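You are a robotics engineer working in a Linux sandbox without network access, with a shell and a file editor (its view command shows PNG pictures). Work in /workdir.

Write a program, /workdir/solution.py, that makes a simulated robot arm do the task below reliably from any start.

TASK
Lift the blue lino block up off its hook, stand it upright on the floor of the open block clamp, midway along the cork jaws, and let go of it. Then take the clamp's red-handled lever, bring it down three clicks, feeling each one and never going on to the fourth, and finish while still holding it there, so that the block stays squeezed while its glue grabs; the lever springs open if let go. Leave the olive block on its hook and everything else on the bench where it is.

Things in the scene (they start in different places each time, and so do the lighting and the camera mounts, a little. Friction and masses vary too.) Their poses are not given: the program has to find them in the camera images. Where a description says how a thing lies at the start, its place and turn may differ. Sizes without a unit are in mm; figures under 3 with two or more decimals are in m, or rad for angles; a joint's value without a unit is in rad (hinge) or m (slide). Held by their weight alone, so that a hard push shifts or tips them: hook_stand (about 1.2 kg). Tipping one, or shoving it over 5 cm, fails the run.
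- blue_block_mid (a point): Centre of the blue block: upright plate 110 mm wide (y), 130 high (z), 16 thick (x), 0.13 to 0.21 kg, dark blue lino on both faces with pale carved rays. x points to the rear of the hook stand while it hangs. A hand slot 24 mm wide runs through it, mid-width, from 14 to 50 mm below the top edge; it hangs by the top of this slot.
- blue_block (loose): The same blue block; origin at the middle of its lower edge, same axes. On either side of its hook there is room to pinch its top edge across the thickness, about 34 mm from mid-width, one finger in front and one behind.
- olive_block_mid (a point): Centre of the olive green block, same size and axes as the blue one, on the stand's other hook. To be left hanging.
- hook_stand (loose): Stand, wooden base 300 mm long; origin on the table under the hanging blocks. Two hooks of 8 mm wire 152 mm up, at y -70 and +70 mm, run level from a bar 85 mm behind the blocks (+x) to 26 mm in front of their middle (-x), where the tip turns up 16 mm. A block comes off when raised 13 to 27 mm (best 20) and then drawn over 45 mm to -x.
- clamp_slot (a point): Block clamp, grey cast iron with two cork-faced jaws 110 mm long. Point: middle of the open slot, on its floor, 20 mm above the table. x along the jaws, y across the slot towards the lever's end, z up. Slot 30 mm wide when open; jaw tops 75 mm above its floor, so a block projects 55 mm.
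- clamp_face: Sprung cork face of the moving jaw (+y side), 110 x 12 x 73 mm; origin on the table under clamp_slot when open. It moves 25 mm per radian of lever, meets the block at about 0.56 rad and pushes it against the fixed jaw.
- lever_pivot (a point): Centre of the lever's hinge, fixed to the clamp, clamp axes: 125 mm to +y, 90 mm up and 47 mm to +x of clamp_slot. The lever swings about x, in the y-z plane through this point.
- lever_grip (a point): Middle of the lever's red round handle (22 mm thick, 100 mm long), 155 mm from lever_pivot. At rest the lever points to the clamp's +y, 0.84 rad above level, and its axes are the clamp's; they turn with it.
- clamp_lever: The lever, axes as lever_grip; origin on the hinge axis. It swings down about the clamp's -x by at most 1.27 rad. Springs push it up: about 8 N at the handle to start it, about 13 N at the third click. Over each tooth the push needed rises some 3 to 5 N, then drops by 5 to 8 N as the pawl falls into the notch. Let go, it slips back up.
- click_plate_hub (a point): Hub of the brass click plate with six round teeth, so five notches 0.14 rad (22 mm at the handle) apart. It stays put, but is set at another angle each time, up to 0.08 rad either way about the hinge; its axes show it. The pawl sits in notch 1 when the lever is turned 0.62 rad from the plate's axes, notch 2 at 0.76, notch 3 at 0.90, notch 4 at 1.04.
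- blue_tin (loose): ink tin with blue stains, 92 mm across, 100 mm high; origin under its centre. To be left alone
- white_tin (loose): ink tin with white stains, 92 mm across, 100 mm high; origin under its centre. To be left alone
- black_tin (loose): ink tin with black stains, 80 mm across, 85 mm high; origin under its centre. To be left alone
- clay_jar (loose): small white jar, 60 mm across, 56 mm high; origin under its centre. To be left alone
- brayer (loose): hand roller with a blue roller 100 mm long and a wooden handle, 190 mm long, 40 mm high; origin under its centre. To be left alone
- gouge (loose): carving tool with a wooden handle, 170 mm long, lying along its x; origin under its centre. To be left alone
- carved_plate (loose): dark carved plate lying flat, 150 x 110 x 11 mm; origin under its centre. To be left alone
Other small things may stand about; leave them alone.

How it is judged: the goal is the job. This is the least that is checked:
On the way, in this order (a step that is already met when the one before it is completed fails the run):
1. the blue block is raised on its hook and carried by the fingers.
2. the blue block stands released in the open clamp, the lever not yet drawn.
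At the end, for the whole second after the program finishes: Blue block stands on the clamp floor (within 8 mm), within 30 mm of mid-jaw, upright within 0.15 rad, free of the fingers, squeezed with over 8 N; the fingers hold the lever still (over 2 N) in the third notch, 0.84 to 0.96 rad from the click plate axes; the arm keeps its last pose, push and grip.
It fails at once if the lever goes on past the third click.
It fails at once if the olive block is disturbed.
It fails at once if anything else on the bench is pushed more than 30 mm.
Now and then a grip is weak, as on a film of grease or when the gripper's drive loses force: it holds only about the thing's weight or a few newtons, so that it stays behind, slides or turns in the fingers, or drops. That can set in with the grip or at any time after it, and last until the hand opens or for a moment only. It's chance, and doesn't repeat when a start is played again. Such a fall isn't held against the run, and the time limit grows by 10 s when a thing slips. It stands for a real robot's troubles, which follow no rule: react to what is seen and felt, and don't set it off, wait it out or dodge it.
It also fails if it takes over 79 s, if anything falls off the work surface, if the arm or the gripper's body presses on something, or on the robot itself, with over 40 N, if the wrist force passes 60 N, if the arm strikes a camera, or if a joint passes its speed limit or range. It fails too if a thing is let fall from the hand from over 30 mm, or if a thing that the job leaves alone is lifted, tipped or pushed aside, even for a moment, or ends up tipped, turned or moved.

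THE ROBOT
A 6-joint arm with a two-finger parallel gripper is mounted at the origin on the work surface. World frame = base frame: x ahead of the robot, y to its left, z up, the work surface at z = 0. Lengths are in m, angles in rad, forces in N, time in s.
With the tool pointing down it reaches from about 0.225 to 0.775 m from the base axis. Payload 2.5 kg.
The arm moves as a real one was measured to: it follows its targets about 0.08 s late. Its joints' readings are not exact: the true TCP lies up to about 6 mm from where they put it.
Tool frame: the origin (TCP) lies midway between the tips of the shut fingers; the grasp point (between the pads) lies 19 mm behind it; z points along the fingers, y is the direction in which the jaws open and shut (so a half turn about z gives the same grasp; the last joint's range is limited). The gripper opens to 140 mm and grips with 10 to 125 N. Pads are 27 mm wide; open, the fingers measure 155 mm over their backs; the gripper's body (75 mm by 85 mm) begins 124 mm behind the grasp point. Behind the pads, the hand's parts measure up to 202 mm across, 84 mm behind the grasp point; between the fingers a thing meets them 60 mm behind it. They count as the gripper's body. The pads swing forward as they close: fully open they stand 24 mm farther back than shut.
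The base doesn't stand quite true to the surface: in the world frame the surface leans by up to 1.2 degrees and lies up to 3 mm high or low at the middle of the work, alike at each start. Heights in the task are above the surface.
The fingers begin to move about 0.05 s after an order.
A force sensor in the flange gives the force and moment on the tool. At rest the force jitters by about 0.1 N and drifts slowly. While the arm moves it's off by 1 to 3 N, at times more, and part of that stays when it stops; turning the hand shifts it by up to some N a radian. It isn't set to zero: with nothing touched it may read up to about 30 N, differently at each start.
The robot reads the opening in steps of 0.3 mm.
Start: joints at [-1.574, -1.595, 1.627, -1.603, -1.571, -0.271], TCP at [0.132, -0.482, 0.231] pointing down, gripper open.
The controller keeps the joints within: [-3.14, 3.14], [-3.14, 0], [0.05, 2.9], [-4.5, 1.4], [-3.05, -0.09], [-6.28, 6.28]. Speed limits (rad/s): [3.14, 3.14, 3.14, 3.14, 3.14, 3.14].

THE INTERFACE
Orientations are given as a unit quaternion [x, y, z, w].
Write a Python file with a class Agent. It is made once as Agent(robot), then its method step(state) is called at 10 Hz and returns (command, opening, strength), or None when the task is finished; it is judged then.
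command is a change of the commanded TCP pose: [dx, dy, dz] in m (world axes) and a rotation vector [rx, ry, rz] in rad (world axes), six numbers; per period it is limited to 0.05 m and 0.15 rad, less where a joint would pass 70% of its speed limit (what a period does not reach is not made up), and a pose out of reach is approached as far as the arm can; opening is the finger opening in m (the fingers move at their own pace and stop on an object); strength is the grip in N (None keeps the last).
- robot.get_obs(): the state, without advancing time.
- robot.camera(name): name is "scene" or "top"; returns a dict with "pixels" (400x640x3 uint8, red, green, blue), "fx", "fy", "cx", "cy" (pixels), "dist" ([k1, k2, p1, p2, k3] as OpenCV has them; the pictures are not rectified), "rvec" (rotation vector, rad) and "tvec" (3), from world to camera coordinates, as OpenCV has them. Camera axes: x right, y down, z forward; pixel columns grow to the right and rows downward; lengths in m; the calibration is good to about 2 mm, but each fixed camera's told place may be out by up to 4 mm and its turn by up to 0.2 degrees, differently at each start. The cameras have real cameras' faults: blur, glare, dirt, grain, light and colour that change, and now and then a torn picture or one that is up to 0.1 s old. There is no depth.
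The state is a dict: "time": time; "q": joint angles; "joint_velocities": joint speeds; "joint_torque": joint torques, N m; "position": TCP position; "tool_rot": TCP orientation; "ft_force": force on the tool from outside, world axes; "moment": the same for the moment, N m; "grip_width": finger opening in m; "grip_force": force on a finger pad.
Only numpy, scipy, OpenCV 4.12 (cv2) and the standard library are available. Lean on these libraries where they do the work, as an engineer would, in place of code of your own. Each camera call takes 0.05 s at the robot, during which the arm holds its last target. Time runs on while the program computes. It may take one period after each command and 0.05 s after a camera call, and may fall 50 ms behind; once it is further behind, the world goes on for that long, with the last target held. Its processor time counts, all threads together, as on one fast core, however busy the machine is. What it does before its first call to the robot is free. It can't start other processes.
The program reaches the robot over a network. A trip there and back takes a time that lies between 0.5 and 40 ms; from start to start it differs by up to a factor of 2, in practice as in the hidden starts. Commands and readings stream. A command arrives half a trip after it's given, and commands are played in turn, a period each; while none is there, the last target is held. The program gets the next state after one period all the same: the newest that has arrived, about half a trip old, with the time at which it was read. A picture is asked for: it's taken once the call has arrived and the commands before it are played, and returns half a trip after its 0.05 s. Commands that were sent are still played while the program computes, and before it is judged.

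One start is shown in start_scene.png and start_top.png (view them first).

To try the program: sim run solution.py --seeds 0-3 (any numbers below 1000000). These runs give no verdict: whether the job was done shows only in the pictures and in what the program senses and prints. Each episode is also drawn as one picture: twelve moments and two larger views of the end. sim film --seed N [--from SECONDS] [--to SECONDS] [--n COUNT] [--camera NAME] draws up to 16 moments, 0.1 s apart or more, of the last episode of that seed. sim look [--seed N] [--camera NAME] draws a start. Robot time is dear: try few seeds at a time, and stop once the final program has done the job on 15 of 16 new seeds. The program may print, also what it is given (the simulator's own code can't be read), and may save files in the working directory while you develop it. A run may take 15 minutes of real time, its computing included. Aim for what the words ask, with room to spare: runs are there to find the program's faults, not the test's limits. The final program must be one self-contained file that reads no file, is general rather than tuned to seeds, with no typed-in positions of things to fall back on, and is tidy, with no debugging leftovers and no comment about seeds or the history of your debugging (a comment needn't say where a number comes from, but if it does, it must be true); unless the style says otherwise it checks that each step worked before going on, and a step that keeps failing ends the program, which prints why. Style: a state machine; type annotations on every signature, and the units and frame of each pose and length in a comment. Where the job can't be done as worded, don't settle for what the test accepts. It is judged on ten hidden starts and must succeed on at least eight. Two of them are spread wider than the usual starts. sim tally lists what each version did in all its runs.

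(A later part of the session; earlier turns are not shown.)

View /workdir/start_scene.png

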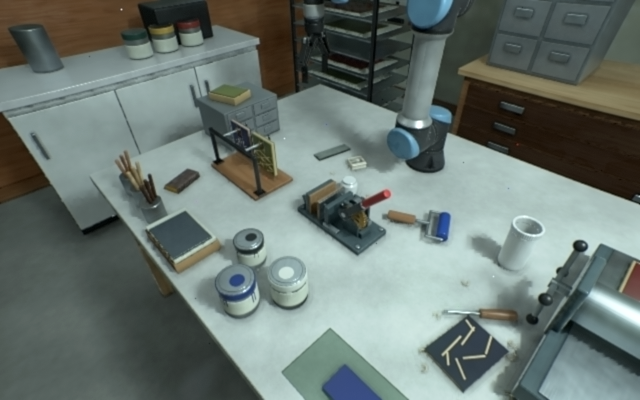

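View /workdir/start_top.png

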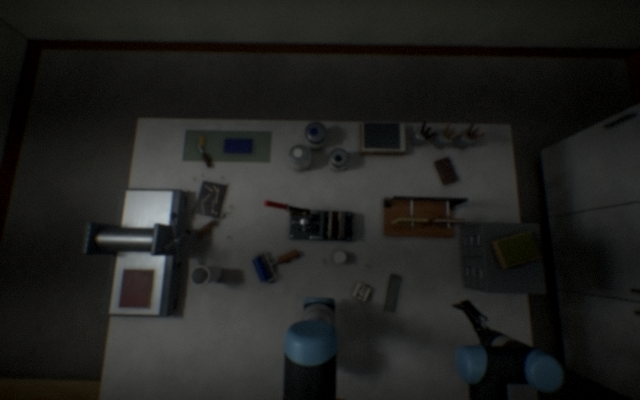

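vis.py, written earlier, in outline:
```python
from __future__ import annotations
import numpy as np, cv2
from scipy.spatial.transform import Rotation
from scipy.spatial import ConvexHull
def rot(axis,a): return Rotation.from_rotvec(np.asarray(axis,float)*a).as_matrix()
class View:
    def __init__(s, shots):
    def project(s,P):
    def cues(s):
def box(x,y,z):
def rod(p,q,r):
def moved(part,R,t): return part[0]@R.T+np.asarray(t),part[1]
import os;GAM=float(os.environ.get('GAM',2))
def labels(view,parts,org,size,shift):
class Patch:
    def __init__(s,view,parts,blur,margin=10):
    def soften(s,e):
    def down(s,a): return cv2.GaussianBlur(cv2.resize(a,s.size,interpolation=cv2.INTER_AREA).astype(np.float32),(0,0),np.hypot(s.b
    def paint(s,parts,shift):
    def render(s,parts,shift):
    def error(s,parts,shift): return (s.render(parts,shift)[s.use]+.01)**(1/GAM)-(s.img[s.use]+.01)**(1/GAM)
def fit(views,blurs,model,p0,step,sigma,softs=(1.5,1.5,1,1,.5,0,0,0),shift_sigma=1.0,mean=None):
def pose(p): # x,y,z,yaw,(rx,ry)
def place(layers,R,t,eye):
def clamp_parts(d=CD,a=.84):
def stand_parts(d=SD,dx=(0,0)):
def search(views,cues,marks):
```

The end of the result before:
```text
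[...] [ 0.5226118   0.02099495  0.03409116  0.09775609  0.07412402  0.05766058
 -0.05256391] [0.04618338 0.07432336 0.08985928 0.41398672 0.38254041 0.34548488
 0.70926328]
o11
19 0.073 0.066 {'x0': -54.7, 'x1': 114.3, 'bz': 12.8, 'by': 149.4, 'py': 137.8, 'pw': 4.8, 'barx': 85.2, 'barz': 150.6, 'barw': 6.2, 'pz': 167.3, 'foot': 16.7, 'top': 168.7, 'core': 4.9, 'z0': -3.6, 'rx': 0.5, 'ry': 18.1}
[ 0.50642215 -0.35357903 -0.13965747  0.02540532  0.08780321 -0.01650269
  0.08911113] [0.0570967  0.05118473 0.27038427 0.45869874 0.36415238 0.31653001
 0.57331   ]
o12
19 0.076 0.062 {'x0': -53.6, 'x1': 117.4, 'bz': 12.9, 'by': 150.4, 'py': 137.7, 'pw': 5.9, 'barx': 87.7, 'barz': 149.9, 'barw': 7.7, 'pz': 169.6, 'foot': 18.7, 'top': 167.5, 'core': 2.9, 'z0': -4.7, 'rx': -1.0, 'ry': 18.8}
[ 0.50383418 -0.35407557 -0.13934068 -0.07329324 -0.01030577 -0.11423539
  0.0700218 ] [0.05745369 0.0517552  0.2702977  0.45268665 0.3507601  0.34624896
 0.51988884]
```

```bash
cd /workdir; cat > probe.py <<'E'
import sys; sys.path.insert(0,'/workdir')
import os; os.environ['GAM']='1'
from vis import *
import pickle, time
CD.update(bx=62.5,by0=-77,by1=193,fj0=-39,fc=-21,mc=20,mj0=48,mj1=62,mjz=94,mjx=54,h0=65,h1=152,hx=30,hz=111,r0=105,r1=201,rr=9.5,cap=1,capr=10,rib=-72,ribx=33,ribz=64,pr=68,px=35,camr=23,camy=136,camz=113,armw=12)
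SD.update(x0=-55,x1=114.5,bz=13,py=138,barz=151,pz=167,foot=17,top=169,core=5)
def plane(p): return pose([p[0],p[1],-.005-.018*(p[0]-.5),p[2],0,.018])
class Agent:
    def __init__(s,robot):
        s.r=robot; s.g=s.run(); s.log=[]; s.tag=''; s.pics={}; s.open=.14; s.force=40; s.info={}
    def step(s,st):
        s.st=st; s.p=st['position']; s.R=Rotation.from_quat(st['tool_rot']).as_matrix(); s.f=st['ft_force']
        if not s.log: s.cp=s.p.copy(); s.cR=s.R.copy()
        s.log.append(dict(st,tag=s.tag,cp=s.cp.copy(),cR=s.cR.copy()))
        try: p,R=next(s.g)
        except StopIteration:
            fn=f"/workdir/data/r{int(time.time()*10)%1000000}.pkl"; pickle.dump((s.log,s.pics,s.info),open(fn,'wb')); print(fn); return None
        c=np.r_[p-s.cp,Rotation.from_matrix(R@s.cR.T).as_rotvec()]; s.cp,s.cR=p.copy(),R.copy()
        return c,s.open,s.force
    def wait(s,n):
        for _ in range(n): yield s.cp,s.cR
    def move(s,p,R=None,v=.25,w=1.,stop=None):
        R=s.cR if R is None else R; p0,R0=s.cp.copy(),s.cR.copy(); rv=Rotation.from_matrix(R@R0.T).as_rotvec()
        n=int(np.ceil(max(np.linalg.norm(p-p0)/v,np.linalg.norm(rv)/w,.3)*10))
        for i in range(1,n+1):
            if stop and stop(): return True
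            u=i/n; u=u if stop else u*u*(3-2*u)
            yield p0+u*(p-p0),Rotation.from_rotvec(u*rv).as_matrix()@R0
        return False
    def snap(s,name,n=2): s.pics[name]=({c:[s.r.camera(c) for _ in range(n)] for c in('scene','top')},s.st); return s.pics[name][0]
    def tool(s,y,z):
        if y@s.cR[:,1]<0: y=-y
        return np.stack([np.cross(y,z),y,z],1)
    def run(s):
        d=s.snap('start',4); V=[View(d[c]) for c in('scene','top')]; C=[v.cues() for v in V]; F=[]
        for marks,parts in ((CM,clamp_parts()),(SM,stand_parts())):
            b=search(V,C,marks)
            p,cost,P=fit(V,(.6,.9),lambda p,e:place(parts,*plane(p),e),b[1:],[.0015]*2+[.012],[.05,.05,.5],shift_sigma=.3); F.append(plane(p)); print(p.round(4))
        (Rc,tc),(Rs,ts)=F; s.info.update(F=F)
        yel=[sum(np.mean(cv2.remap(c['yellow'],v.project(np.array([[[0,y*.07+k,.168] for k in np.linspace(-.04,.04,9)]])@Rs.T+ts).astype(np.float32),None,1)) for v,c in zip(V,C)) for y in(-1,1)]
        side=-1 if yel[0]<yel[1] else 1; print(yel,side); s.info['side']=side
        S=lambda *a: Rs@np.array(a)+ts; Cc=lambda *a: Rc@np.array(a)+tc
        s.tag='go'; s.open=.06; gy=side*(.07+.033)
        yield from s.move(s.cp+[0,0,.05])
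        yield from s.move(S(0,gy,.24),s.tool(Rs[:,0],-Rs[:,2]))
        s.tag='down'; yield from s.wait(3); yield from s.move(S(0,gy,.13),v=.1); yield from s.wait(5); s.snap('pre')
        s.tag='grip'; s.open=0; s.force=60; yield from s.wait(12); s.snap('grip')
        s.tag='lift'; yield from s.move(S(0,gy,.15),v=.03); yield from s.wait(6); s.snap('lift')
        s.tag='pull'; yield from s.move(S(-.07,gy,.15),v=.04); yield from s.wait(6); s.snap('pull')
        s.tag='carry'; yield from s.move(S(-.08,gy,.27),v=.15)
        Rb=np.stack([side*Rc[:,1],-side*Rc[:,0],Rc[:,2]],1); Rt=Rb@Rs.T@s.cR; gx=-.033
        yield from s.move(Cc(gx,0,.25),Rt,v=.2); yield from s.move(Cc(gx,0,.205),v=.1); yield from s.wait(6); s.snap('hover')
        s.tag='insert'; f0=s.f.copy()
        hit=yield from s.move(Cc(gx,0,.16),v=.025,stop=lambda:(s.f-f0)[2]>5); yield from s.wait(4); print('hit',hit)
        if hit: return
        f0=s.f.copy()
        for sg in(1,-1):
            s.tag=f'wall{sg}'; yield from s.move(Cc(gx,sg*.016,.16),v=.012,stop=lambda:-sg*(s.f-f0)@Rc[:,1]>3); print('wall',Rc.T@(s.p-tc)); yield from s.wait(2)
            yield from s.move(Cc(gx,0,.16),v=.03)
        s.tag='floor'; yield from s.move(Cc(gx,0,.125),v=.06); yield from s.wait(3); f0=s.f.copy()
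        yield from s.move(Cc(gx,0,.095),v=.012,stop=lambda:(s.f-f0)[2]>4); print('floor',Rc.T@(s.p-tc)); yield from s.wait(3)
        s.tag='release'; s.open=.06; yield from s.wait(8); yield from s.move(Cc(gx,0,.25),v=.15); s.snap('released')
        def lev(a,back=0,dx=0,dr=0):
            L=Rc@rot(X,.84-a); return Cc(.047+dx,.125,.11)+L@[0,.16+dr,-.019+back], s.tool(L[:,0],-L[:,2])
        s.tag='tolever'; yield from s.move(Cc(0,.05,.30),Rotation.from_rotvec(.5*Rotation.from_matrix(lev(0)[1]@s.cR.T).as_rotvec()).as_matrix()@s.cR)
        yield from s.move(*lev(0,.07)); yield from s.move(*lev(0),v=.08); yield from s.wait(5); s.snap('prelever')
        s.tag='lgrip'; f0=s.f.copy(); s.open=0; s.force=40; dx=dr=0
        for i in range(15):
            dx+=np.clip((s.f-f0)@Rc[:,0]*.0001,-.001,.001); yield lev(0,0,dx)
        s.tag='lever'; a=0; s.info['f0']=f0
        while a<.82:
            a+=.02 if a<.36 else .007; L=Rc@rot(X,.84-a); f=L.T@(s.f-f0); f=f-np.clip(f,-2,2)
            dx+=np.clip(f[0]*.00005,-.0005,.0005); dr+=np.clip(f[1]*.00005,-.0005,.0005)
            yield lev(a,0,dx,dr)
        print(dx,dr); s.tag='hold'; yield from s.wait(5); s.snap('end')
E
sim run probe.py --seeds 0-1; ls pics
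```

```text
seed 0: ran (41.9 s, 1.07 s of it while the program computed)
  peaks (forces smoothed over 0.04 s; joint_speed as a share of its limit): {'wrist_N': 22.38, 'joint_speed': 0.5}
  printed:
    [ 0.4626  0.1261  0.0668 -0.1235  0.1643 -0.9894 -0.1274]
    [ 0.6017 -0.3918  0.0758  0.6042 -0.9965 -0.085  -0.9828]
    [np.float32(0.49524277), np.float32(0.15094903)] 1
    hit False
    wall [-0.03313246  0.01329038  0.15990316]
    wall [-0.0330896  -0.00272243  0.15991411]
    floor [-3.30033249e-02 -7.75361409e-07  1.11160786e-01]
    0.0020387668520201827 -0.001596995013716435
    /workdir/data/r139666.pkl
seed 1: stopped at 29.60 s: the force at the wrist passed 60 N (29.6 s, 1.11 s of it while the program computed)
  peaks (forces smoothed over 0.04 s; joint_speed as a share of its limit): {'wrist_N': 60.44, 'joint_speed': 0.46}
  printed:
    [ 0.5659  0.0917 -0.0936 -0.239   0.9801 -1.2749  0.4818]
    [ 0.6011 -0.3271 -0.2783 -0.4706  0.1171  0.3126  1.5286]
    [np.float32(0.28199232), np.float32(0.58770883)] -1
    hit False
    wall [-0.03311497  0.00879356  0.159815  ]
    wall [-0.0331822  -0.00631274  0.15985155]
    floor [-3.28652664e-02  2.29483866e-05  1.13083306e-01]
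seed 0 drawn, picture: /workdir/pics/film_14_0.png
seed 1 drawn, picture: /workdir/pics/film_14_1.png
2 run
a.png
all_scene.png
all_top.png
b.png
b0.png
b0_1.png
b0_2.png
b1.png
b1_1.png
b1_2.png
c.png
film_14_0.png
film_14_1.png
look_1.png
```

View /workdir/pics/film_14_0.png

View /workdir/pics/film_14_1.png

```bash
cd /workdir; cat > dump.py <<'E'
import pickle,sys,numpy as np
from scipy.spatial.transform import Rotation
np.set_printoptions(suppress=True,linewidth=200,precision=3)
log,pics,info=pickle.load(open(sys.argv[1],'rb')); (Rc,tc),(Rs,ts)=info['F']
f0=log[0]['ft_force'];m0=log[0]['moment']
for i,l in enumerate(log):
    if len(sys.argv)>2 and l['tag'] not in sys.argv[2:]: continue
    print(f"{l['time']:5.2f} {l['tag']:7s}",(l['position']*1e3).round(1),((l['cp']-l['position'])*1e3).round(1),(l['ft_force']-f0).round(1),(l['moment']-m0).round(3),round(l['grip_width']*1e3,1),round(l['grip_force'],1))
E
python3 dump.py data/r139666.pkl go down grip lift pull carry insert wall1 wall-1 floor release | tr -s ' '
```

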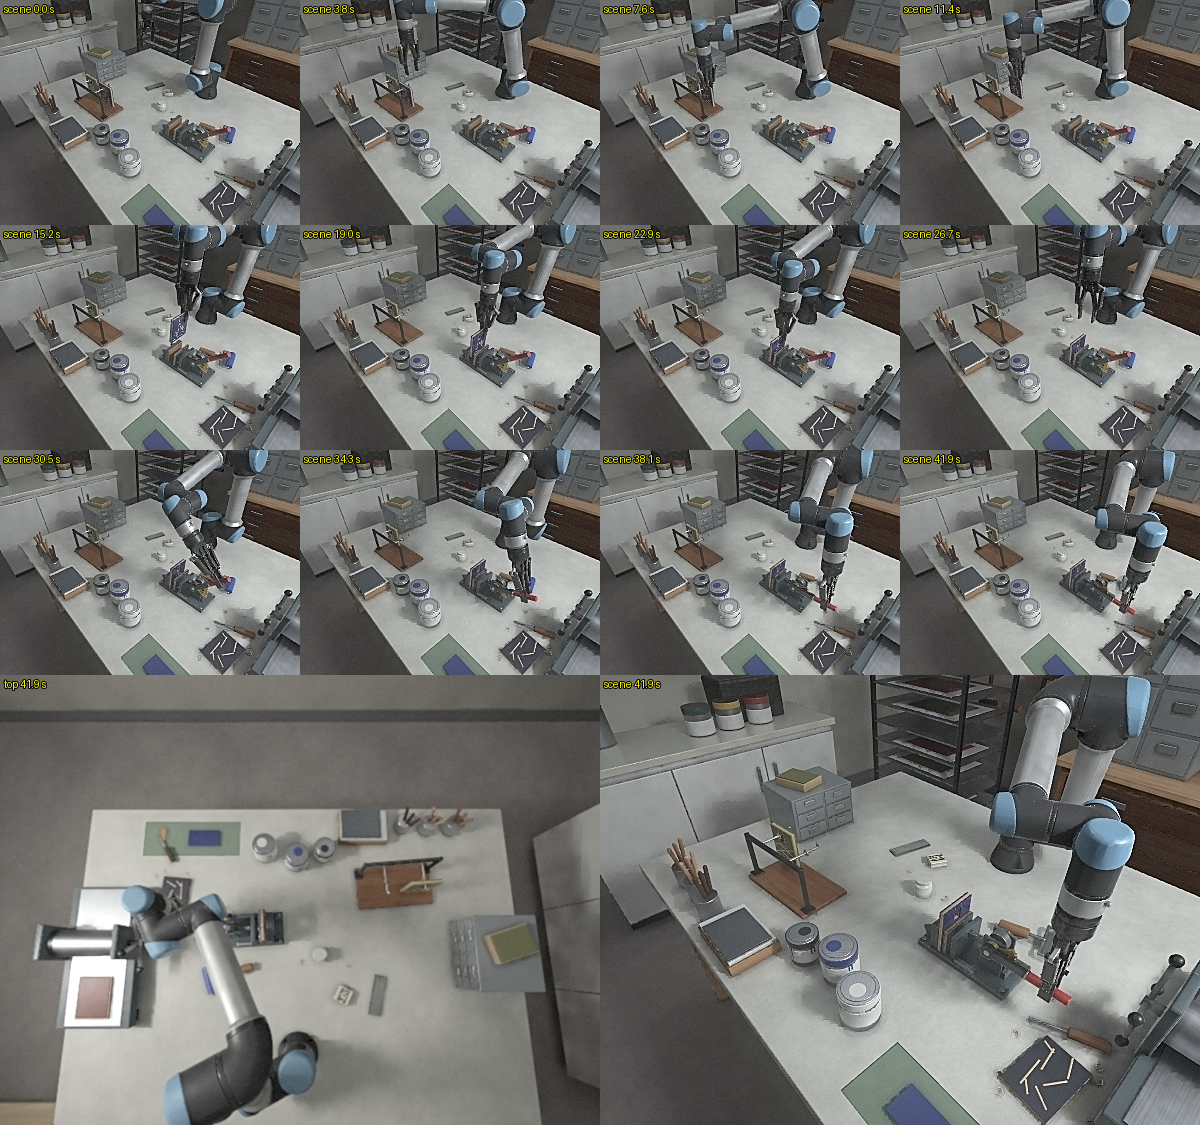

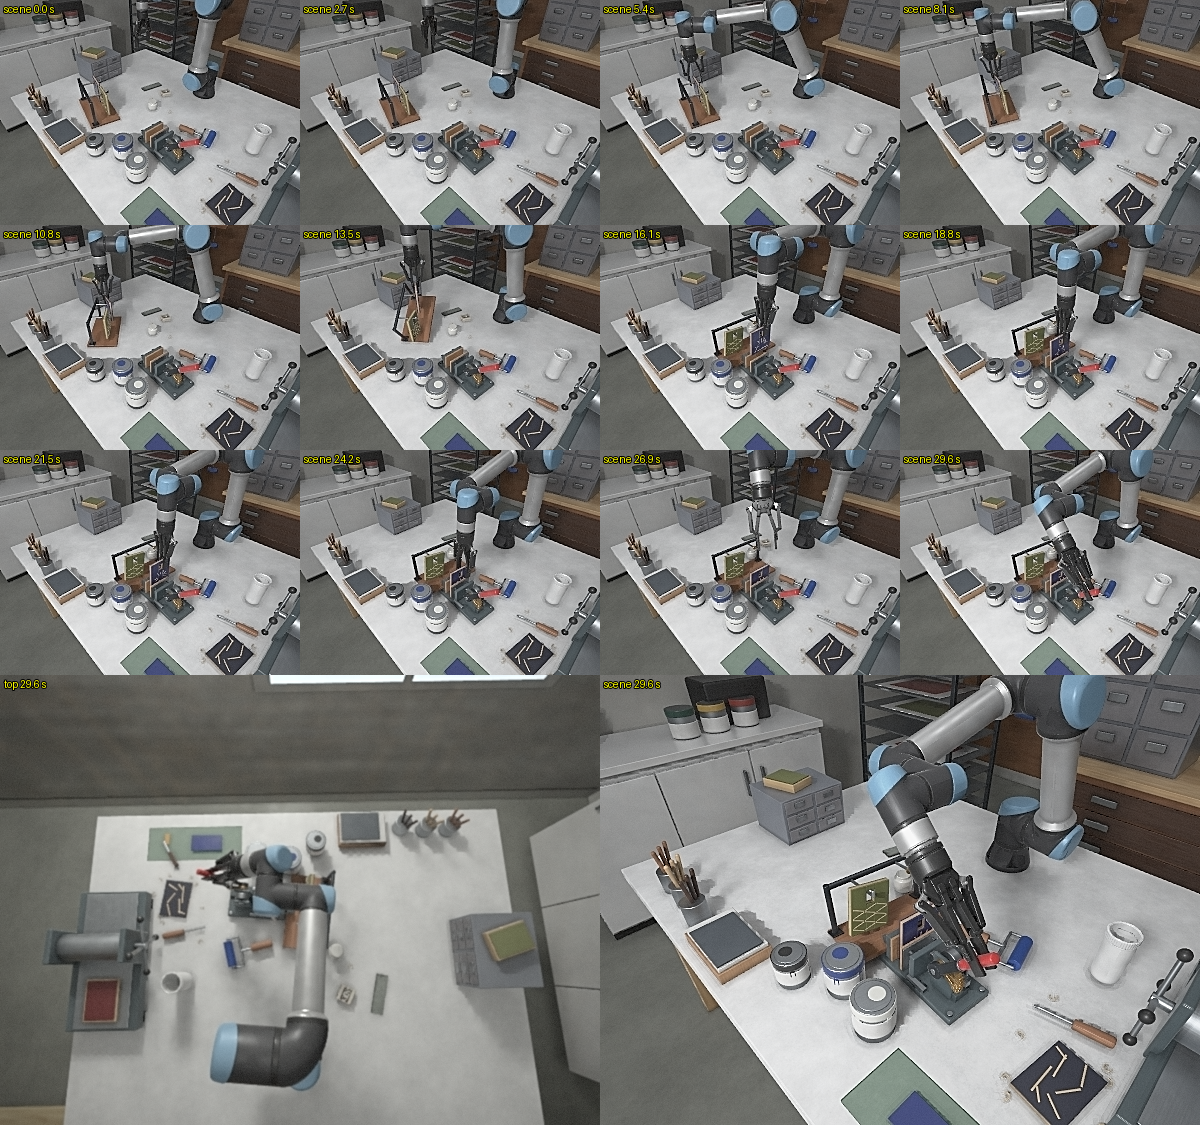

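```text
 1.78 go [ 132.3 -481.9 232.8] [-0. -0.3 11.3] [-1.3 0.5 -2.8] [-0.005 0.001 -0.003] 135.9 0.0
 1.88 go [ 132.3 -481.9 245.5] [-0. -0.2 22.8] [ 0.3 -0.1 -3.4] [-0.004 0.013 -0.005] 111.5 0.0
 1.98 go [ 132.3 -482.5 266.7] [-0. 0.3 14.5] [ 0. -0.3 0.8] [-0.003 0.005 0.007] 86.5 0.0
 2.08 go [ 132.7 -482.4 279.5] [2.6 1.5 1.4] [-1.2 -0.2 1.5] [-0.018 0.095 0.004] 62.0 0.0
 2.18 go [ 136.2 -480.8 280.9] [ 8. 3.5 -0.9] [-1.9 0.1 -0.4] [-0.049 0.144 0. ] 60.0 0.0
 2.28 go [ 144.9 -477.1 279.9] [13.2 5.6 -1.4] [-0.6 1.2 0.2] [-0.009 0.138 0.008] 60.0 0.0
 2.38 go [ 158.7 -471.4 278.4] [17.9 7.5 -1.8] [-1.9 -0.5 -1.1] [-0.014 0.131 0.006] 60.0 0.0
 2.48 go [ 177.1 -463.8 276.6] [21.9 9.3 -2.2] [-1.6 -0.8 -1.1] [-0.033 0.1 -0.003] 60.0 0.0
 2.58 go [ 199.4 -454.6 274.3] [25.3 10.7 -2.6] [-1. 0.2 0. ] [0.004 0.071 0.012] 60.0 0.0
 2.68 go [ 225. -444.1 271.7] [28. 12. -2.9] [-1.2 -0.5 -1.4] [-0.023 0.075 -0.004] 60.0 0.0
 2.78 go [ 253.4 -432.4 268.8] [30.2 12.9 -3.1] [ 1.1 0.1 -2.4] [0.013 0.038 0.006] 60.0 0.0
 2.88 go [ 283.8 -419.8 265.7] [31.9 13.6 -3.3] [-0.1 -1.4 0.1] [0.015 0.004 0.003] 60.0 0.0
 2.98 go [ 315.8 -406.6 262.4] [32.9 14.1 -3.5] [-0.6 -1.5 0.3] [ 0.03 0.013 -0.005] 60.0 0.0
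 3.08 go [ 348.6 -393. 259.1] [33.3 14.3 -3.6] [0.8 1.8 0.7] [ 0.041 -0.018 -0.002] 60.0 0.0
 3.18 go [ 381.7 -379.2 255.7] [33.1 14.2 -3.5] [-0.3 -1.1 -1. ] [ 0.03 -0.038 -0.001] 60.0 0.0
 3.28 go [ 414.6 -365.6 252.3] [32.3 13.8 -3.5] [ 0.9 -0.4 -0.8] [ 0.067 -0.056 -0.008] 60.0 0.0
 3.38 go [ 446.6 -352.3 249. ] [30.8 13.2 -3.3] [ 0.2 -0.1 -1. ] [ 0.077 -0.104 -0.002] 60.0 0.0
 3.48 go [ 477. -339.6 245.9] [28.8 12.3 -3.1] [ 0.5 1.5 -0.9] [ 0.093 -0.111 -0.004] 60.0 0.0
 3.58 go [ 505.4 -327.8 242.9] [26.2 11.1 -2.8] [ 0.8 -0.2 -0.4] [ 0.091 -0.137 -0.001] 60.0 0.0
 3.68 go [ 531. -317.1 240.3] [22.9 9.7 -2.4] [ 1. -0.2 -0.2] [ 0.102 -0.152 -0.003] 60.0 0.0
 3.78 go [ 553.3 -307.8 237.9] [19.1 8. -2. ] [ 1.1 -0.4 0.6] [ 0.118 -0.17 -0.004] 60.0 0.0
 3.88 go [ 571.7 -300.1 236. ] [14.6 6.1 -1.5] [ 2.3 -0.3 -0.6] [ 0.107 -0.208 -0.002] 60.0 0.0
 3.98 go [ 585.6 -294.3 234.5] [ 9.5 3.9 -0.9] [0.4 0.6 0.5] [ 0.132 -0.2 0.001] 60.0 0.0
 4.08 go [ 594.3 -290.6 233.6] [ 3.9 1.6 -0.3] [ 1.6 -0.6 -0.5] [ 0.124 -0.225 -0.006] 60.0 0.0
 4.18 down [ 597.8 -289.1 233.2] [0.4 0.1 0.1] [ 0.9 -0.1 -0.7] [ 0.112 -0.163 -0.005] 60.0 0.0
 4.28 down [ 598.2 -289. 233.2] [-0. -0.1 0.1] [ 0.9 -0.1 -0.7] [ 0.077 -0.117 -0.001] 60.0 0.0
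 4.38 down [ 598.2 -289.1 233.3] [-0. 0. 0.] [ 0.6 -0.3 -0.8] [ 0.078 -0.092 -0.006] 60.0 0.0
 4.48 down [ 598.2 -289.1 233. ] [-0.1 0.1 -2.3] [ 0.5 0.2 -0. ] [ 0.077 -0.106 0.004] 60.0 0.0
 4.58 down [ 598.2 -289.2 230.2] [-0.2 0.1 -6.5] [ 0.9 -0.3 0.6] [ 0.068 -0.096 0. ] 60.0 0.0
 4.68 down [ 598.1 -289.2 223.4] [ -0.3 0.1 -10.2] [ 0.2 -1.5 1.2] [ 0.073 -0.101 0.003] 60.0 0.0
 4.78 down [ 598. -289.2 213. ] [ -0.4 0.1 -12.8] [-0.1 -0.6 0.1] [ 0.072 -0.089 0.003] 60.0 0.0
 4.88 down [ 597.7 -289.1 200.1] [ -0.4 0.1 -14.4] [ 1.3 -0.6 0.9] [ 0.086 -0.111 0.002] 60.0 0.0
 4.98 down [ 597.4 -289.1 185.8] [ -0.4 0.1 -15. ] [ 1.8 -0.8 0.9] [ 0.052 -0.117 -0.01 ] 60.0 0.0
 5.08 down [ 597.1 -289.1 170.9] [ -0.3 0.1 -14.6] [ 0.6 0.1 -1.2] [ 0.091 -0.098 0.004] 60.0 0.0
 5.18 down [ 596.8 -289.1 156.6] [ -0.3 0. -13.2] [ 0.1 -1.9 -0.8] [ 0.057 -0.08 -0.004] 60.0 0.0
 5.28 down [ 596.6 -289. 143.7] [ -0.2 -0. -10.8] [ 1.3 -0.7 -1.1] [ 0.072 -0.1 -0.005] 60.0 0.0
 5.38 down [ 596.3 -289. 133.3] [-0.1 -0. -7.4] [ 0.7 0.6 -0.3] [ 0.096 -0.116 0.005] 60.0 0.0
 5.48 down [ 596.2 -289. 126.4] [ 0.1 -0.1 -3.1] [ 0.6 -0.4 -1.1] [ 0.074 -0.107 -0.005] 60.0 0.0
 5.58 down [ 596.1 -289. 123.5] [ 0.1 -0. -0.3] [ 0.4 -0.2 -0.5] [ 0.074 -0.101 -0.006] 60.0 0.0
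 5.68 down [ 596.2 -289. 123.2] [ 0. -0. 0.1] [ 0.6 -0.1 0. ] [ 0.069 -0.093 0. ] 60.0 0.0
 5.78 down [ 596.2 -289.1 123.3] [-0. 0. 0.] [ 0.6 -0.3 -0.2] [ 0.077 -0.105 -0.004] 60.0 0.0
 5.88 down [ 596.2 -289.1 123.3] [-0. 0. -0.] [ 0.6 -0.1 -0.2] [ 0.073 -0.102 0.003] 60.0 0.0
 5.98 down [ 596.2 -289.1 123.3] [-0. 0. -0.] [ 0.4 -0.1 -0.2] [ 0.068 -0.104 0.006] 60.0 0.0
 6.40 grip [ 596.2 -289.1 123.3] [ 0. 0. -0.] [ 0.6 -0.2 -0.4] [ 0.075 -0.107 -0.007] 55.9 0.0
 6.50 grip [ 596.2 -289.1 123.3] [-0. 0. -0.] [ 0.8 0.1 -0.3] [ 0.075 -0.108 -0.002] 31.4 0.0
 6.60 grip [ 596.3 -289.2 123.4] [-0. 0.1 -0.1] [-1.1 0.3 0.7] [-0.003 0.233 0. ] 14.7 59.6
 6.70 grip [ 596.3 -289.1 123.4] [-0.1 0.1 -0.1] [0.7 0.2 1.2] [ 0.022 -0.113 0.005] 14.7 59.6
 6.80 grip [ 596.3 -289.2 123.4] [-0.1 0.1 -0.1] [0.8 0.2 1.4] [ 0.014 -0.115 0.003] 14.7 59.6
 6.90 grip [ 596.3 -289.1 123.5] [-0.1 0.1 -0.2] [ 0.5 -0.1 1.3] [ 0.017 -0.114 0.002] 14.7 59.6
 7.00 grip [ 596.3 -289.1 123.4] [-0.1 0.1 -0.2] [0.7 0.5 1.1] [ 0.013 -0.116 0.004] 14.7 59.6
 7.10 grip [ 596.3 -289.2 123.5] [-0.1 0.1 -0.2] [0.7 0.4 1.1] [ 0.025 -0.117 0.002] 14.7 59.6
 7.20 grip [ 596.3 -289.2 123.5] [-0.1 0.1 -0.2] [0.8 0.3 1. ] [ 0.018 -0.113 0.005] 14.7 59.6
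 7.30 grip [ 596.3 -289.1 123.4] [-0.1 0.1 -0.1] [0.8 0.2 1.1] [ 0.02 -0.118 0.009] 14.7 59.6
 7.40 grip [ 596.3 -289.1 123.4] [-0.1 0.1 -0.1] [0.8 0.1 1.2] [ 0.015 -0.113 0.007] 14.7 59.6
 7.50 grip [ 596.3 -289.2 123.5] [-0.1 0.1 -0.2] [ 0.8 -0. 1.2] [ 0.024 -0.116 0.005] 14.7 59.6
 7.91 lift [ 596.2 -289.1 123.5] [0. 0. 0.9] [ 0.9 0.2 -0.7] [ 0.039 -0.165 0.009] 14.7 59.5
 8.01 lift [ 596.1 -288.9 124.4] [ 0.2 -0.1 2.8] [ 0.4 -0.1 -2.1] [ 0.137 -0.108 -0. ] 14.7 59.2
 8.11 lift [ 596.2 -288.9 127.1] [ 0.2 -0.1 4. ] [ 1. 0.1 -2.1] [ 0.139 -0.122 0.009] 14.7 59.2
 8.21 lift [ 596.3 -289. 131. ] [ 0.1 -0.1 4.4] [-0.3 0.1 -1.4] [ 0.12 -0.095 -0.008] 14.7 59.2
 8.31 lift [ 596.4 -289. 135.2] [ 0.1 -0.1 4.2] [ 0.1 -0.3 -1.7] [ 0.126 -0.092 -0.002] 14.7 59.2
 8.41 lift [ 596.5 -289. 139. ] [ 0.1 -0. 3.1] [ 0.2 -0.1 -1.9] [ 0.135 -0.096 -0. ] 14.7 59.2
 8.51 lift [ 596.5 -289.1 141.8] [0.1 0. 1.5] [ 1.1 0.9 -2.1] [ 0.139 -0.116 0.004] 14.7 59.2
 8.61 lift [ 596.5 -289. 143. ] [ 0. -0. 0.3] [ 0.7 -0.4 -2.4] [ 0.129 -0.113 0.004] 14.7 59.2
 8.71 lift [ 596.5 -289. 143.1] [ 0. -0. 0.1] [ 0.7 -0.4 -2.3] [ 0.139 -0.097 0. ] 14.7 59.2
 8.81 lift [ 596.5 -289. 143.1] [ 0.1 -0. 0.2] [ 0.7 -0.2 -2.3] [ 0.133 -0.098 -0.007] 14.7 59.2
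 8.91 lift [ 596.5 -289. 143.1] [ 0.1 -0.1 0.2] [ 0.7 -0.2 -2.4] [ 0.126 -0.108 -0.007] 14.7 59.2
 9.01 lift [ 596.5 -289. 143.1] [ 0.1 -0. 0.2] [ 0.7 -0.1 -2.4] [ 0.127 -0.108 -0.001] 14.7 59.2
 9.11 lift [ 596.5 -289. 143.1] [ 0.1 -0.1 0.2] [ 0.6 -0.2 -2.4] [ 0.122 -0.108 -0.008] 14.7 59.2
 9.53 pull [ 596.4 -289. 143.1] [-0.4 -0.1 0.2] [ 0.9 -0.2 -2.5] [ 0.119 -0.12 0. ] 14.7 59.2
 9.62 pull [ 595.7 -289. 143.1] [-1.5 -0.2 0.2] [ 1.4 -0.1 -1.9] [ 0.125 -0.141 -0.004] 14.7 59.2
 9.72 pull [ 594. -289.2 143.1] [-2.6 -0.3 0.3] [ 1. -0.7 -2.6] [ 0.105 -0.161 -0.007] 14.7 59.2
 9.82 pull [ 591.2 -289.4 143.2] [-3.4 -0.3 0.3] [ 1.7 -0.2 -1.7] [ 0.121 -0.159 0.003] 14.7 59.2
 9.93 pull [ 587.6 -289.7 143.3] [-4.2 -0.4 0.3] [ 1.3 -0.1 -1.5] [ 0.117 -0.147 0. ] 14.7 59.2
10.03 pull [ 583.3 -290. 143.3] [-4.8 -0.4 0.3] [ 0.4 1. -3.3] [ 0.136 -0.11 0. ] 14.7 59.2
10.12 pull [ 578.4 -290.4 143.4] [-5.2 -0.5 0.3] [ 1.9 1.1 -2.3] [ 0.155 -0.163 0.008] 14.7 59.2
10.22 pull [ 573. -290.8 143.5] [-5.6 -0.5 0.3] [ 0.3 0. -2. ] [ 0.106 -0.13 -0.005] 14.7 59.2
10.32 pull [ 567.4 -291.2 143.6] [-5.7 -0.5 0.3] [ 1.3 0.1 -1.5] [ 0.137 -0.124 0.003] 14.7 59.2
10.43 pull [ 561.6 -291.6 143.8] [-5.7 -0.5 0.3] [ 1.5 0.2 -1.7] [ 0.133 -0.122 0.001] 14.7 59.2
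10.53 pull [ 555.8 -292.1 143.9] [-5.6 -0.5 0.3] [ 0.5 -0.5 -1.6] [ 0.119 -0.097 -0.005] 14.7 59.2
10.62 pull [ 550.2 -292.5 144. ] [-5.4 -0.5 0.3] [ 1.5 -0.6 -1.4] [ 0.118 -0.116 -0.002] 14.7 59.2
10.72 pull [ 544.9 -292.9 144.1] [-4.9 -0.4 0.3] [ 1.1 -0.4 -1.3] [ 0.132 -0.102 -0. ] 14.7 59.2
10.82 pull [ 540. -293.3 144.2] [-4.4 -0.4 0.2] [ 0.6 -1. -1.7] [ 0.122 -0.101 -0.004] 14.7 59.2
10.93 pull [ 535.7 -293.6 144.2] [-3.7 -0.3 0.2] [ 0.8 -0.6 -2.8] [ 0.128 -0.083 -0.005] 14.7 59.2
11.03 pull [ 532. -293.9 144.3] [-2.8 -0.3 0.2] [ 1.1 -0.6 -1.9] [ 0.116 -0.102 -0.002] 14.7 59.2
11.12 pull [ 529.3 -294.1 144.4] [-1.9 -0.2 0.1] [ 0.3 -0.6 -2.1] [ 0.106 -0.084 -0.001] 14.7 59.2
11.22 pull [ 527.5 -294.2 144.4] [-0.7 -0.1 0.1] [ 0.6 -0.2 -2.3] [ 0.115 -0.069 -0.003] 14.7 59.2
11.32 pull [ 526.8 -294.3 144.4] [-0. -0.1 0.1] [-0.1 -0.3 -2.5] [ 0.113 -0.068 -0.003] 14.7 59.2
11.43 pull [ 526.7 -294.3 144.4] [ 0.1 -0.1 0.2] [ 0.4 -0.2 -2.4] [ 0.122 -0.086 -0.002] 14.7 59.2
11.53 pull [ 526.7 -294.3 144.4] [ 0.1 -0. 0.2] [ 0.3 -0.2 -2.5] [ 0.124 -0.088 -0.005] 14.7 59.2
11.62 pull [ 526.7 -294.3 144.4] [ 0.1 -0.1 0.2] [ 0.2 -0.1 -2.3] [ 0.122 -0.092 -0. ] 14.7 59.2
11.72 pull [ 526.7 -294.3 144.4] [ 0.1 -0.1 0.2] [ 0.2 -0.1 -2.4] [ 0.12 -0.086 0.004] 14.7 59.2
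11.82 pull [ 526.7 -294.3 144.4] [ 0.1 -0.1 0.2] [ 0.5 -0.1 -2.2] [ 0.126 -0.089 0. ] 14.7 59.2
12.24 carry [ 526.6 -294.2 144.9] [-0.1 -0.2 3.8] [ 0.4 0.3 -2.9] [ 0.136 -0.107 -0.003] 14.7 59.2
12.34 carry [ 526.2 -294.2 149.3] [-0.4 -0.3 10.4] [ 0.6 0.6 -3. ] [ 0.148 -0.112 0.003] 14.7 59.2
12.44 carry [ 525.6 -294.3 160. ] [-0.8 -0.3 15.7] [-0. 1.1 -2.7] [ 0.153 -0.129 0.008] 14.7 59.2
12.54 carry [ 524.6 -294.4 175.8] [-1.1 -0.2 18.9] [ 0.8 0.8 -2.1] [ 0.124 -0.116 -0.005] 14.7 59.2
12.64 carry [ 523.5 -294.6 194.5] [-1.3 -0.2 20.1] [ 0.2 0.7 -1.9] [ 0.132 -0.117 0.004] 14.7 59.2
12.74 carry [ 522.3 -294.9 214.3] [-1.3 -0.1 19.3] [ 0.6 -0.2 -1.2] [ 0.141 -0.117 0.01 ] 14.7 59.2
12.84 carry [ 521.1 -295. 233. ] [-1.2 -0. 16.5] [-0.6 0. -1.4] [ 0.118 -0.084 -0.001] 14.7 59.2
12.94 carry [ 520.1 -295.1 248.8] [-0.9 0. 11.8] [ 0.7 -0.7 -1.4] [ 0.107 -0.094 0. ] 14.7 59.2
13.04 carry [ 519.4 -295.2 259.6] [-0.5 0.1 5.1] [ 1.3 -0.6 -0.5] [ 0.106 -0.103 -0.001] 14.7 59.2
13.14 carry [ 519. -294.8 264.1] [-0.6 2.2 0.5] [ 0.9 -1.3 -1.4] [ 0.035 -0.106 -0.007] 14.7 59.2
13.24 carry [ 518.3 -291.9 264.3] [-1.3 6.6 -0.1] [ 0.2 -1.3 -2.8] [-0.033 -0.091 -0.011] 14.7 59.2
13.34 carry [ 516.8 -284.8 264. ] [-2.2 10.9 -0.2] [ 0.9 -1.1 -1.7] [-0.014 -0.1 -0.007] 14.7 59.2
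13.44 carry [ 514.5 -273.4 263.5] [-2.9 14.8 -0.4] [-0.7 0.4 -1.2] [ 0.001 -0.082 -0.001] 14.7 59.1
13.54 carry [ 511.5 -258.1 262.8] [-3.7 18.1 -0.6] [ 0.1 0.6 -2.6] [-0.007 -0.097 -0.006] 14.7 59.1
13.64 carry [ 507.8 -239.6 262.1] [-4.3 21. -0.8] [-1.6 -0.5 -2.7] [-0.026 -0.05 -0.021] 14.7 59.1
13.74 carry [ 503.5 -218.3 261.2] [-4.8 23.4 -0.9] [-2. -0.2 -1.2] [-0.031 -0.051 -0.024] 14.7 59.1
13.84 carry [ 498.8 -194.5 260.1] [-5.3 25.4 -1. ] [-2.4 -1.2 -1. ] [-0.033 -0.021 -0.025] 14.7 59.1
13.94 carry [ 493.6 -169. 259. ] [-5.6 26.8 -1.1] [-4. 0. -1.8] [-0.028 0.028 -0.032] 14.7 59.1
14.04 carry [ 488.1 -141.9 257.9] [-5.8 27.8 -1.2] [-2.9 0.5 -1.5] [-0.075 0.017 -0.055] 14.7 59.1
14.14 carry [ 482.5 -114. 256.7] [-6. 28.4 -1.2] [-2.8 1.2 -2.3] [-0.071 0.032 -0.055] 14.7 59.1
14.24 carry [476.8 -85.5 255.4] [-6. 28.4 -1.2] [-3.6 -1.1 -2.4] [-0.124 0.03 -0.074] 14.7 59.1
14.34 carry [471. -57.1 254.2] [-5.9 28. -1.2] [-3.9 -0.5 -1.3] [-0.13 0.045 -0.089] 14.7 59.1
14.44 carry [465.3 -29.2 252.9] [-5.7 27.2 -1.1] [-4.5 -0.1 -4.1] [-0.15 0.045 -0.103] 14.7 59.1
14.54 carry [459.9 -2.2 251.7] [-5.4 25.8 -1.1] [-5.3 -1.5 -2.4] [-0.169 0.084 -0.103] 14.7 59.1
14.64 carry [454.7 23.4 250.6] [-5. 24. -1.] [-5.4 -2.2 -2.3] [-0.201 0.048 -0.127] 14.7 59.1
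14.74 carry [449.8 47.1 249.6] [-4.5 21.7 -0.9] [-6. -2.6 -1.9] [-0.21 0.039 -0.132] 14.7 59.1
14.84 carry [445.4 68.4 248.6] [-3.9 19. -0.8] [-7.3 -1.1 -3.1] [-0.201 0.055 -0.133] 14.7 59.1
14.94 carry [441.7 86.9 247.8] [-3.2 15.7 -0.6] [-7.3 -3. -1.8] [-0.213 0.038 -0.151] 14.7 59.1
15.04 carry [438.5 102.1 247.1] [-2.4 12. -0.5] [-7.9 -2.9 -1.7] [-0.23 0.043 -0.156] 14.7 59.1
15.14 carry [436.2 113.5 246.6] [-1.5 7.9 -0.3] [-8. -2.3 -2. ] [-0.229 0.039 -0.16 ] 14.7 59.1
15.24 carry [434.7 120.7 246.3] [-0.6 3.2 -0.1] [-6. -2.1 -2.3] [-0.208 0.015 -0.166] 14.7 59.1
15.34 carry [434.2 123.5 245.5] [-0.1 0.3 -4. ] [-7. -3.2 -1.7] [-0.283 -0.007 -0.169] 14.7 59.1
15.44 carry [434.2 123.9 240.6] [ -0.3 -0. -10.2] [-6.5 -3.4 0. ] [-0.341 -0.007 -0.164] 14.7 59.2
15.54 carry [434. 123.9 230.1] [ -0.3 -0. -13. ] [-7. -4.1 -1. ] [-0.36 -0.009 -0.17 ] 14.7 59.2
15.64 carry [433.6 123.9 217.3] [ -0.2 0. -11.4] [-4.8 -3.6 -2.5] [-0.33 -0.04 -0.174] 14.7 59.2
15.74 carry [433.2 123.9 206.6] [ 0.2 0. -5.4] [-5.9 -3.2 -2.2] [-0.339 0.02 -0.16 ] 14.7 59.2
15.84 carry [433.1 123.9 201.7] [ 0.3 0. -0.5] [-7.2 -3.1 -2.2] [-0.339 0.028 -0.153] 14.7 59.2
15.94 carry [433.2 123.9 201.1] [0.2 0. 0.2] [-7.1 -2.4 -1.5] [-0.316 -0.002 -0.165] 14.7 59.2
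16.04 carry [433.2 123.9 201.1] [ 0.1 -0. 0.1] [-7.1 -2.9 -1.3] [-0.326 0.005 -0.154] 14.7 59.2
16.14 carry [433.3 123.9 201.1] [0.1 0. 0.1] [-7. -2.5 -1.3] [-0.318 0.007 -0.166] 14.7 59.2
16.24 carry [433.3 123.9 201.1] [0.1 0. 0.1] [-7.3 -2.7 -1.3] [-0.319 -0. -0.16 ] 14.7 59.2
16.34 carry [433.3 123.9 201.1] [0.1 0. 0.1] [-7.1 -2.7 -1.5] [-0.317 0.008 -0.158] 14.7 59.2
16.75 insert [433.3 123.9 200.8] [ 0. 0. -2.] [-7.2 -2.4 -0.9] [-0.329 -0.004 -0.163] 14.7 59.2
16.85 insert [433.2 123.9 198.6] [ 0. 0. -2.4] [-6.5 -3. -0.8] [-0.325 -0.006 -0.162] 14.7 59.2
16.95 insert [433.2 123.9 196.1] [ 0.1 0. -2.4] [-6.6 -4.2 -2. ] [-0.37 -0.008 -0.167] 14.7 59.2
17.05 insert [433.1 123.9 193.6] [ 0.1 0. -2.4] [-6.2 -3.2 -0.6] [-0.32 -0.019 -0.165] 14.7 59.2
17.15 insert [433.1 123.9 191.1] [ 0. 0. -2.4] [-7.1 -3. -1.1] [-0.336 -0.005 -0.169] 14.7 59.2
17.25 insert [433. 123.9 188.6] [ 0.1 0. -2.4] [-7.2 -3.5 -1.5] [-0.361 -0.008 -0.168] 14.7 59.2
17.35 insert [433. 123.9 186.1] [ 0. 0. -2.4] [-6.5 -3.7 -1.7] [-0.352 -0.024 -0.17 ] 14.7 59.2
17.45 insert [432.9 123.9 183.6] [ 0.1 0. -2.4] [-7.4 -4.2 -1.9] [-0.384 0.013 -0.168] 14.7 59.2
17.55 insert [432.9 123.9 181.1] [ 0.1 -0. -2.4] [-6.8 -3.1 -2.6] [-0.358 -0.002 -0.165] 14.7 59.2
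17.65 insert [432.8 123.9 178.6] [ 0.1 0. -2.4] [-6.9 -3.3 -2.6] [-0.365 0.005 -0.16 ] 14.7 59.2
17.75 insert [432.8 123.9 176.1] [ 0. 0. -2.4] [-7.3 -2.6 -1.5] [-0.316 0.009 -0.162] 14.7 59.2
17.85 insert [432.7 123.9 173.6] [ 0.1 0. -2.4] [-6.5 -2.2 -2. ] [-0.324 -0.002 -0.163] 14.7 59.2
17.95 insert [432.7 123.9 171.1] [ 0.1 0. -2.4] [-6.4 -2.6 -0.7] [-0.341 -0.033 -0.169] 14.7 59.2
18.05 insert [432.7 123.9 168.6] [ 0.1 0. -2.4] [-6.1 -3. -0.8] [-0.327 -0.033 -0.169] 14.7 59.2
18.15 insert [432.6 123.9 166.1] [ 0. 0. -2.4] [-6.6 -3.2 -1.7] [-0.343 -0.021 -0.174] 14.7 59.2
18.25 insert [432.6 123.9 163.6] [ 0.1 0. -2.4] [-7.6 -3.9 -1.8] [-0.351 0. -0.159] 14.7 59.2
18.35 insert [432.5 123.9 161.1] [ 0.1 0. -2.4] [-6.5 -3.9 -1.5] [-0.367 -0.013 -0.167] 14.7 59.2
18.45 insert [432.5 123.9 158.6] [ 0.1 -0. -2.4] [-6.9 -3.5 -0.8] [-0.346 -0.018 -0.169] 14.7 59.2
18.55 insert [432.4 123.9 156.4] [ 0.2 0. -0.2] [-6.7 -3. -1.2] [-0.338 -0.002 -0.169] 14.7 59.2
18.65 insert [432.4 123.9 156.1] [0.1 0. 0.2] [-6.5 -2.9 -1.6] [-0.339 -0.018 -0.165] 14.7 59.2
18.75 insert [432.4 123.9 156.1] [0.1 0. 0.1] [-6.6 -3.1 -1.4] [-0.331 -0.004 -0.169] 14.7 59.2
18.85 insert [432.4 123.9 156.1] [0.1 0. 0.1] [-6.6 -3.2 -1.3] [-0.34 -0.011 -0.167] 14.7 59.2
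18.95 wall1 [432.4 124.1 156.1] [0.1 1. 0.1] [-6.5 -3.3 -1.7] [-0.38 -0.013 -0.17 ] 14.7 59.2
19.05 wall1 [432.3 125. 156.1] [0. 1.2 0.1] [-6. -3.8 -1.6] [-0.362 -0.028 -0.166] 14.7 59.2
19.15 wall1 [432.3 126.2 156.1] [0. 1.1 0.1] [-6.2 -3.6 -1.6] [-0.348 -0.023 -0.172] 14.7 59.2
19.25 wall1 [432.2 127.3 156.1] [0.1 1.1 0.1] [-6.8 -2.9 -1.6] [-0.33 -0.024 -0.165] 14.7 59.2
19.35 wall1 [432.1 128.4 156.1] [0. 1.2 0.1] [-7.1 -3.8 -2.7] [-0.365 0.006 -0.162] 14.7 59.2
19.45 wall1 [432. 129.6 156.1] [0. 1.1 0.1] [-6.8 -3.3 -1.8] [-0.355 -0.012 -0.171] 14.7 59.2
19.55 wall1 [432. 130.7 156.1] [0. 1.2 0.1] [-6.1 -3.1 -1.9] [-0.33 -0.028 -0.169] 14.7 59.2
19.65 wall1 [431.9 131.8 156.2] [0. 1.2 0.1] [-6.3 -2.7 -1. ] [-0.328 -0.025 -0.169] 14.7 59.2
19.75 wall1 [431.8 133. 156.1] [0. 1.2 0.1] [-6.8 -3.4 -1.4] [-0.341 -0.018 -0.167] 14.7 59.2
19.85 wall1 [431.7 134.1 156.1] [0. 1.2 0.1] [-6.9 -3.8 -2. ] [-0.349 -0.007 -0.166] 14.7 59.2
19.95 wall1 [431.7 135.3 156.1] [0. 1.2 0.1] [-6.9 -3.8 -1.4] [-0.354 -0.008 -0.168] 14.7 59.2
20.05 wall1 [431.6 136.4 156.2] [0. 1.2 0.1] [-6.8 -3.1 -1.7] [-0.401 -0.011 -0.152] 14.7 59.3
20.15 wall1 [431.5 137.1 156.2] [0. 1.6 0.1] [-6.6 -6.8 -0.5] [-1.697 0.145 -0.148] 14.7 59.4
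20.25 wall1 [431.5 137.9 156.2] [0.1 0.8 0.1] [-7.1 -7.9 -0.9] [-2.187 0.21 -0.147] 14.7 59.4
20.35 wall1 [431.5 138. 156.2] [0.1 0.7 0.1] [-7.1 -8.3 -0.7] [-2.277 0.224 -0.138] 14.7 59.4
20.45 wall1 [431.5 137.8 156.2] [ 0.2 -0.6 0.1] [-7. -7.6 -1. ] [-2.075 0.195 -0.136] 14.7 59.4
20.55 wall1 [431.6 136.4 156.2] [ 0.3 -2.9 0.1] [-6.1 -4. -2.4] [-0.551 -0.049 -0.164] 14.7 59.2
20.65 wall1 [431.8 133.4 156.1] [ 0.4 -4.3 0.1] [-5.9 -3.2 -2.2] [-0.319 -0.03 -0.169] 14.7 59.2
20.75 wall1 [432.1 129.2 156.1] [ 0.4 -3.8 0.1] [-7.4 -3. -1.5] [-0.339 -0.001 -0.157] 14.7 59.2
20.85 wall1 [432.3 125.7 156.1] [ 0.2 -1.9 0.1] [-6.6 -3.8 -1.1] [-0.402 -0.009 -0.163] 14.7 59.2
20.95 wall-1 [432.4 123.9 156.1] [ 0.2 -1.2 0.1] [-7. -2.8 -2.1] [-0.349 -0.01 -0.16 ] 14.7 59.2
21.05 wall-1 [432.5 122.7 156.1] [ 0.2 -1.1 0.1] [-7.1 -3. -1.8] [-0.343 -0.005 -0.161] 14.7 59.2
21.15 wall-1 [432.6 121.8 156.1] [ 0.2 -1.3 0.1] [-6.6 -0.4 -1. ] [ 0.588 0.038 -0.148] 14.7 59.2
21.25 wall-1 [432.6 121.2 156.2] [ 0.2 -1.8 0.1] [-7.1 3.4 0.4] [ 2.191 0.2 -0.137] 14.7 59.0
21.35 wall-1 [432.7 120.8 156.2] [ 0.2 -1.4 0. ] [-7.9 6.7 1. ] [ 3.443 0.323 -0.127] 14.7 58.6
21.45 wall-1 [432.7 120.7 156.2] [ 0.2 -1.4 0. ] [-7.5 7.1 0.9] [ 3.536 0.283 -0.141] 14.7 58.6
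21.55 wall-1 [432.6 120.9 156.2] [ 0.1 -0.4 0.1] [-7.9 6.3 0.5] [ 3.101 0.247 -0.139] 14.7 58.9
21.65 wall-1 [432.6 121.5 156.2] [0. 1.2 0.1] [-6.8 1.6 -1.4] [ 1.209 0.013 -0.145] 14.7 59.7
21.75 wall-1 [432.5 122.6 156.1] [0. 1.3 0.1] [-6.3 -1.6 -1.9] [-0.303 -0.026 -0.172] 14.7 59.9
21.85 floor [432.5 123.7 155.8] [-0. 0.2 -2.2] [-5.8 -2.8 -0.5] [-0.306 -0.033 -0.167] 14.7 59.9
21.95 floor [432.5 123.9 153. ] [-0.1 0. -5.8] [-6.7 -2.7 -1. ] [-0.329 -0.018 -0.164] 14.7 59.9
22.05 floor [432.4 123.9 146.8] [-0.2 -0. -8.1] [-7. -3.1 -0.4] [-0.321 -0.003 -0.158] 14.7 59.9
22.15 floor [432.2 123.9 138.7] [-0.1 0. -8.3] [-6.5 -2.9 -1.9] [-0.327 -0.013 -0.167] 14.7 59.9
22.25 floor [431.9 123.9 130.5] [ 0. 0. -6.6] [-7.8 -3.5 -1.6] [-0.339 0.012 -0.162] 14.7 59.9
22.35 floor [431.7 123.9 124.2] [ 0.2 0. -3. ] [-6.9 -2.4 -2.1] [-0.33 -0.005 -0.164] 14.7 59.9
22.45 floor [431.7 123.9 121.5] [ 0.2 0. -0.2] [-6.4 -2.8 -1.7] [-0.326 -0.019 -0.169] 14.7 59.9
22.55 floor [431.7 123.9 121.1] [0.2 0. 0.1] [-6.5 -3.2 -1.7] [-0.337 -0.025 -0.168] 14.7 59.9
22.65 floor [431.8 123.9 121.1] [0.1 0. 0.1] [-6.5 -3.3 -1.4] [-0.346 -0.024 -0.171] 14.7 59.9
22.75 floor [431.8 123.9 121. ] [ 0.1 0. -0.9] [-6.3 -2.9 -1.3] [-0.336 -0.033 -0.171] 14.7 59.9
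22.85 floor [431.8 123.9 120. ] [ 0.1 0. -1. ] [-6.3 -2.5 -1.3] [-0.322 -0.01 -0.165] 14.7 59.9
22.95 floor [431.8 123.9 118.8] [ 0.1 0. -1. ] [-6.7 -2.9 -1.2] [-0.331 -0.02 -0.169] 14.7 59.9
23.05 floor [431.7 123.9 117.7] [ 0.1 0. -1. ] [-7.2 -4. -0.6] [-0.372 0. -0.168] 14.7 59.9
23.15 floor [431.7 123.9 116.5] [ 0.1 -0. -1. ] [-6.5 -3.3 -1.7] [-0.356 -0.016 -0.167] 14.7 59.9
23.25 floor [431.7 123.9 115.4] [ 0.1 -0. -1. ] [-7. -3. -1.2] [-0.329 -0.003 -0.16 ] 14.7 59.9
23.35 floor [431.7 123.9 114.2] [ 0.1 0. -1. ] [-6.4 -2.8 -1.5] [-0.34 -0.011 -0.172] 14.7 59.9
23.45 floor [431.6 123.9 113.1] [ 0.1 0. -1.1] [-7. -2.9 -1.3] [-0.328 0.004 -0.16 ] 14.7 59.9
23.55 floor [431.6 123.9 111.9] [ 0.1 0. -1.1] [-6.2 -3.1 -1.1] [-0.34 -0.018 -0.17 ] 14.7 59.9
23.65 floor [431.6 123.9 110.8] [ 0.1 0. -1.1] [-7.2 -4.2 -1.4] [-0.366 -0.001 -0.167] 14.7 59.9
23.75 floor [431.6 123.9 109.6] [ 0.1 0. -1. ] [-7.2 -3.3 -1.5] [-0.361 -0.006 -0.163] 14.7 59.9
23.85 floor [431.6 123.9 108.5] [ 0.1 0. -1. ] [-6.2 -3.1 -1.7] [-0.346 -0.018 -0.173] 14.7 59.9
23.95 floor [431.7 123.9 107.4] [-0. 0. -1.2] [-7.4 -3. 3.3] [-0.325 0.095 -0.166] 14.7 60.6
24.05 floor [432.2 123.9 107.2] [-0.6 0. -0.9] [-10.2 -3.1 15.7] [-0.348 1.124 -0.163] 14.7 61.9
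24.15 floor [432.3 123.9 107.2] [-0.6 0. -1. ] [-10. -3.5 15.5] [-0.36 1.112 -0.172] 14.7 61.9
24.25 floor [432.3 123.9 107.2] [-0.6 0. -0.9] [-9.8 -3.4 15.2] [-0.356 1.09 -0.17 ] 14.7 61.9
24.35 release [432.1 123.9 107. ] [-0.5 -0. -0.8] [-5.7 -3.3 -0.9] [-0.34 -0.097 -0.181] 18.6 0.0
24.45 release [431.6 123.9 106.3] [-0. 0. -0.1] [-6.6 -3.7 0.1] [-0.359 -0.052 -0.165] 43.4 0.0
24.55 release [431.6 123.9 106.3] [ 0. 0. -0.] [-6.5 -3.4 -0. ] [-0.344 -0.056 -0.172] 59.8 0.0
24.65 release [431.6 123.9 106.2] [-0. 0. 0.] [-6.9 -3.3 0.3] [-0.348 -0.057 -0.165] 60.0 0.0
24.75 release [431.7 123.9 106.3] [-0. 0. -0.] [-6.9 -3.3 0.2] [-0.342 -0.062 -0.169] 60.0 0.0
24.85 release [431.6 123.9 106.2] [ 0. -0. 0.] [-6.9 -3.3 0.2] [-0.335 -0.054 -0.164] 60.0 0.0
24.95 release [431.6 123.9 106.3] [-0. 0. -0.] [-6.6 -3.4 0.1] [-0.336 -0.052 -0.164] 60.0 0.0
25.05 release [431.6 123.9 106.3] [-0. 0. -0.] [-6.6 -3.4 0.2] [-0.346 -0.056 -0.162] 60.0 0.0
25.15 release [431.5 123.9 106.8] [0.2 0. 3.4] [-6.8 -3.4 -0.8] [-0.335 -0.054 -0.173] 60.0 0.0
25.25 release [431.5 123.9 111. ] [0.4 0. 9.8] [-5.8 -4.9 -1. ] [-0.356 -0.061 -0.167] 60.0 0.0
25.35 release [431.7 123.9 121.4] [ 0.4 0. 15.1] [-7.9 -3.4 -1.3] [-0.343 -0.07 -0.17 ] 60.0 0.0
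25.45 release [432.2 123.9 136.8] [ 0.4 0. 18.7] [-7. -3.2 -1.7] [-0.35 -0.056 -0.166] 60.0 0.0
25.55 release [432.6 123.9 155.6] [ 0.3 -0. 20.6] [-5.9 -4.1 -1.6] [-0.347 -0.057 -0.167] 60.0 0.0
25.65 release [433.1 123.9 176.2] [ 0.2 0. 20.8] [-6.6 -3.3 -1. ] [-0.344 -0.067 -0.165] 60.0 0.0
25.75 release [433.5 123.9 196.7] [ 0.1 0. 19.3] [-7.7 -3.1 1.7] [-0.352 -0.05 -0.169] 60.0 0.0
25.85 release [433.9 123.9 215.5] [ 0. 0. 16.1] [-6.6 -4.1 0.4] [-0.353 -0.04 -0.163] 60.0 0.0
25.95 release [434.1 123.9 231. ] [-0. 0. 11.3] [-5.9 -3.6 1.4] [-0.375 -0.077 -0.172] 60.0 0.0
26.05 release [434.3 123.9 241.4] [-0.2 0. 4.8] [-7.1 -3.9 0.8] [-0.352 -0.057 -0.167] 60.0 0.0
```

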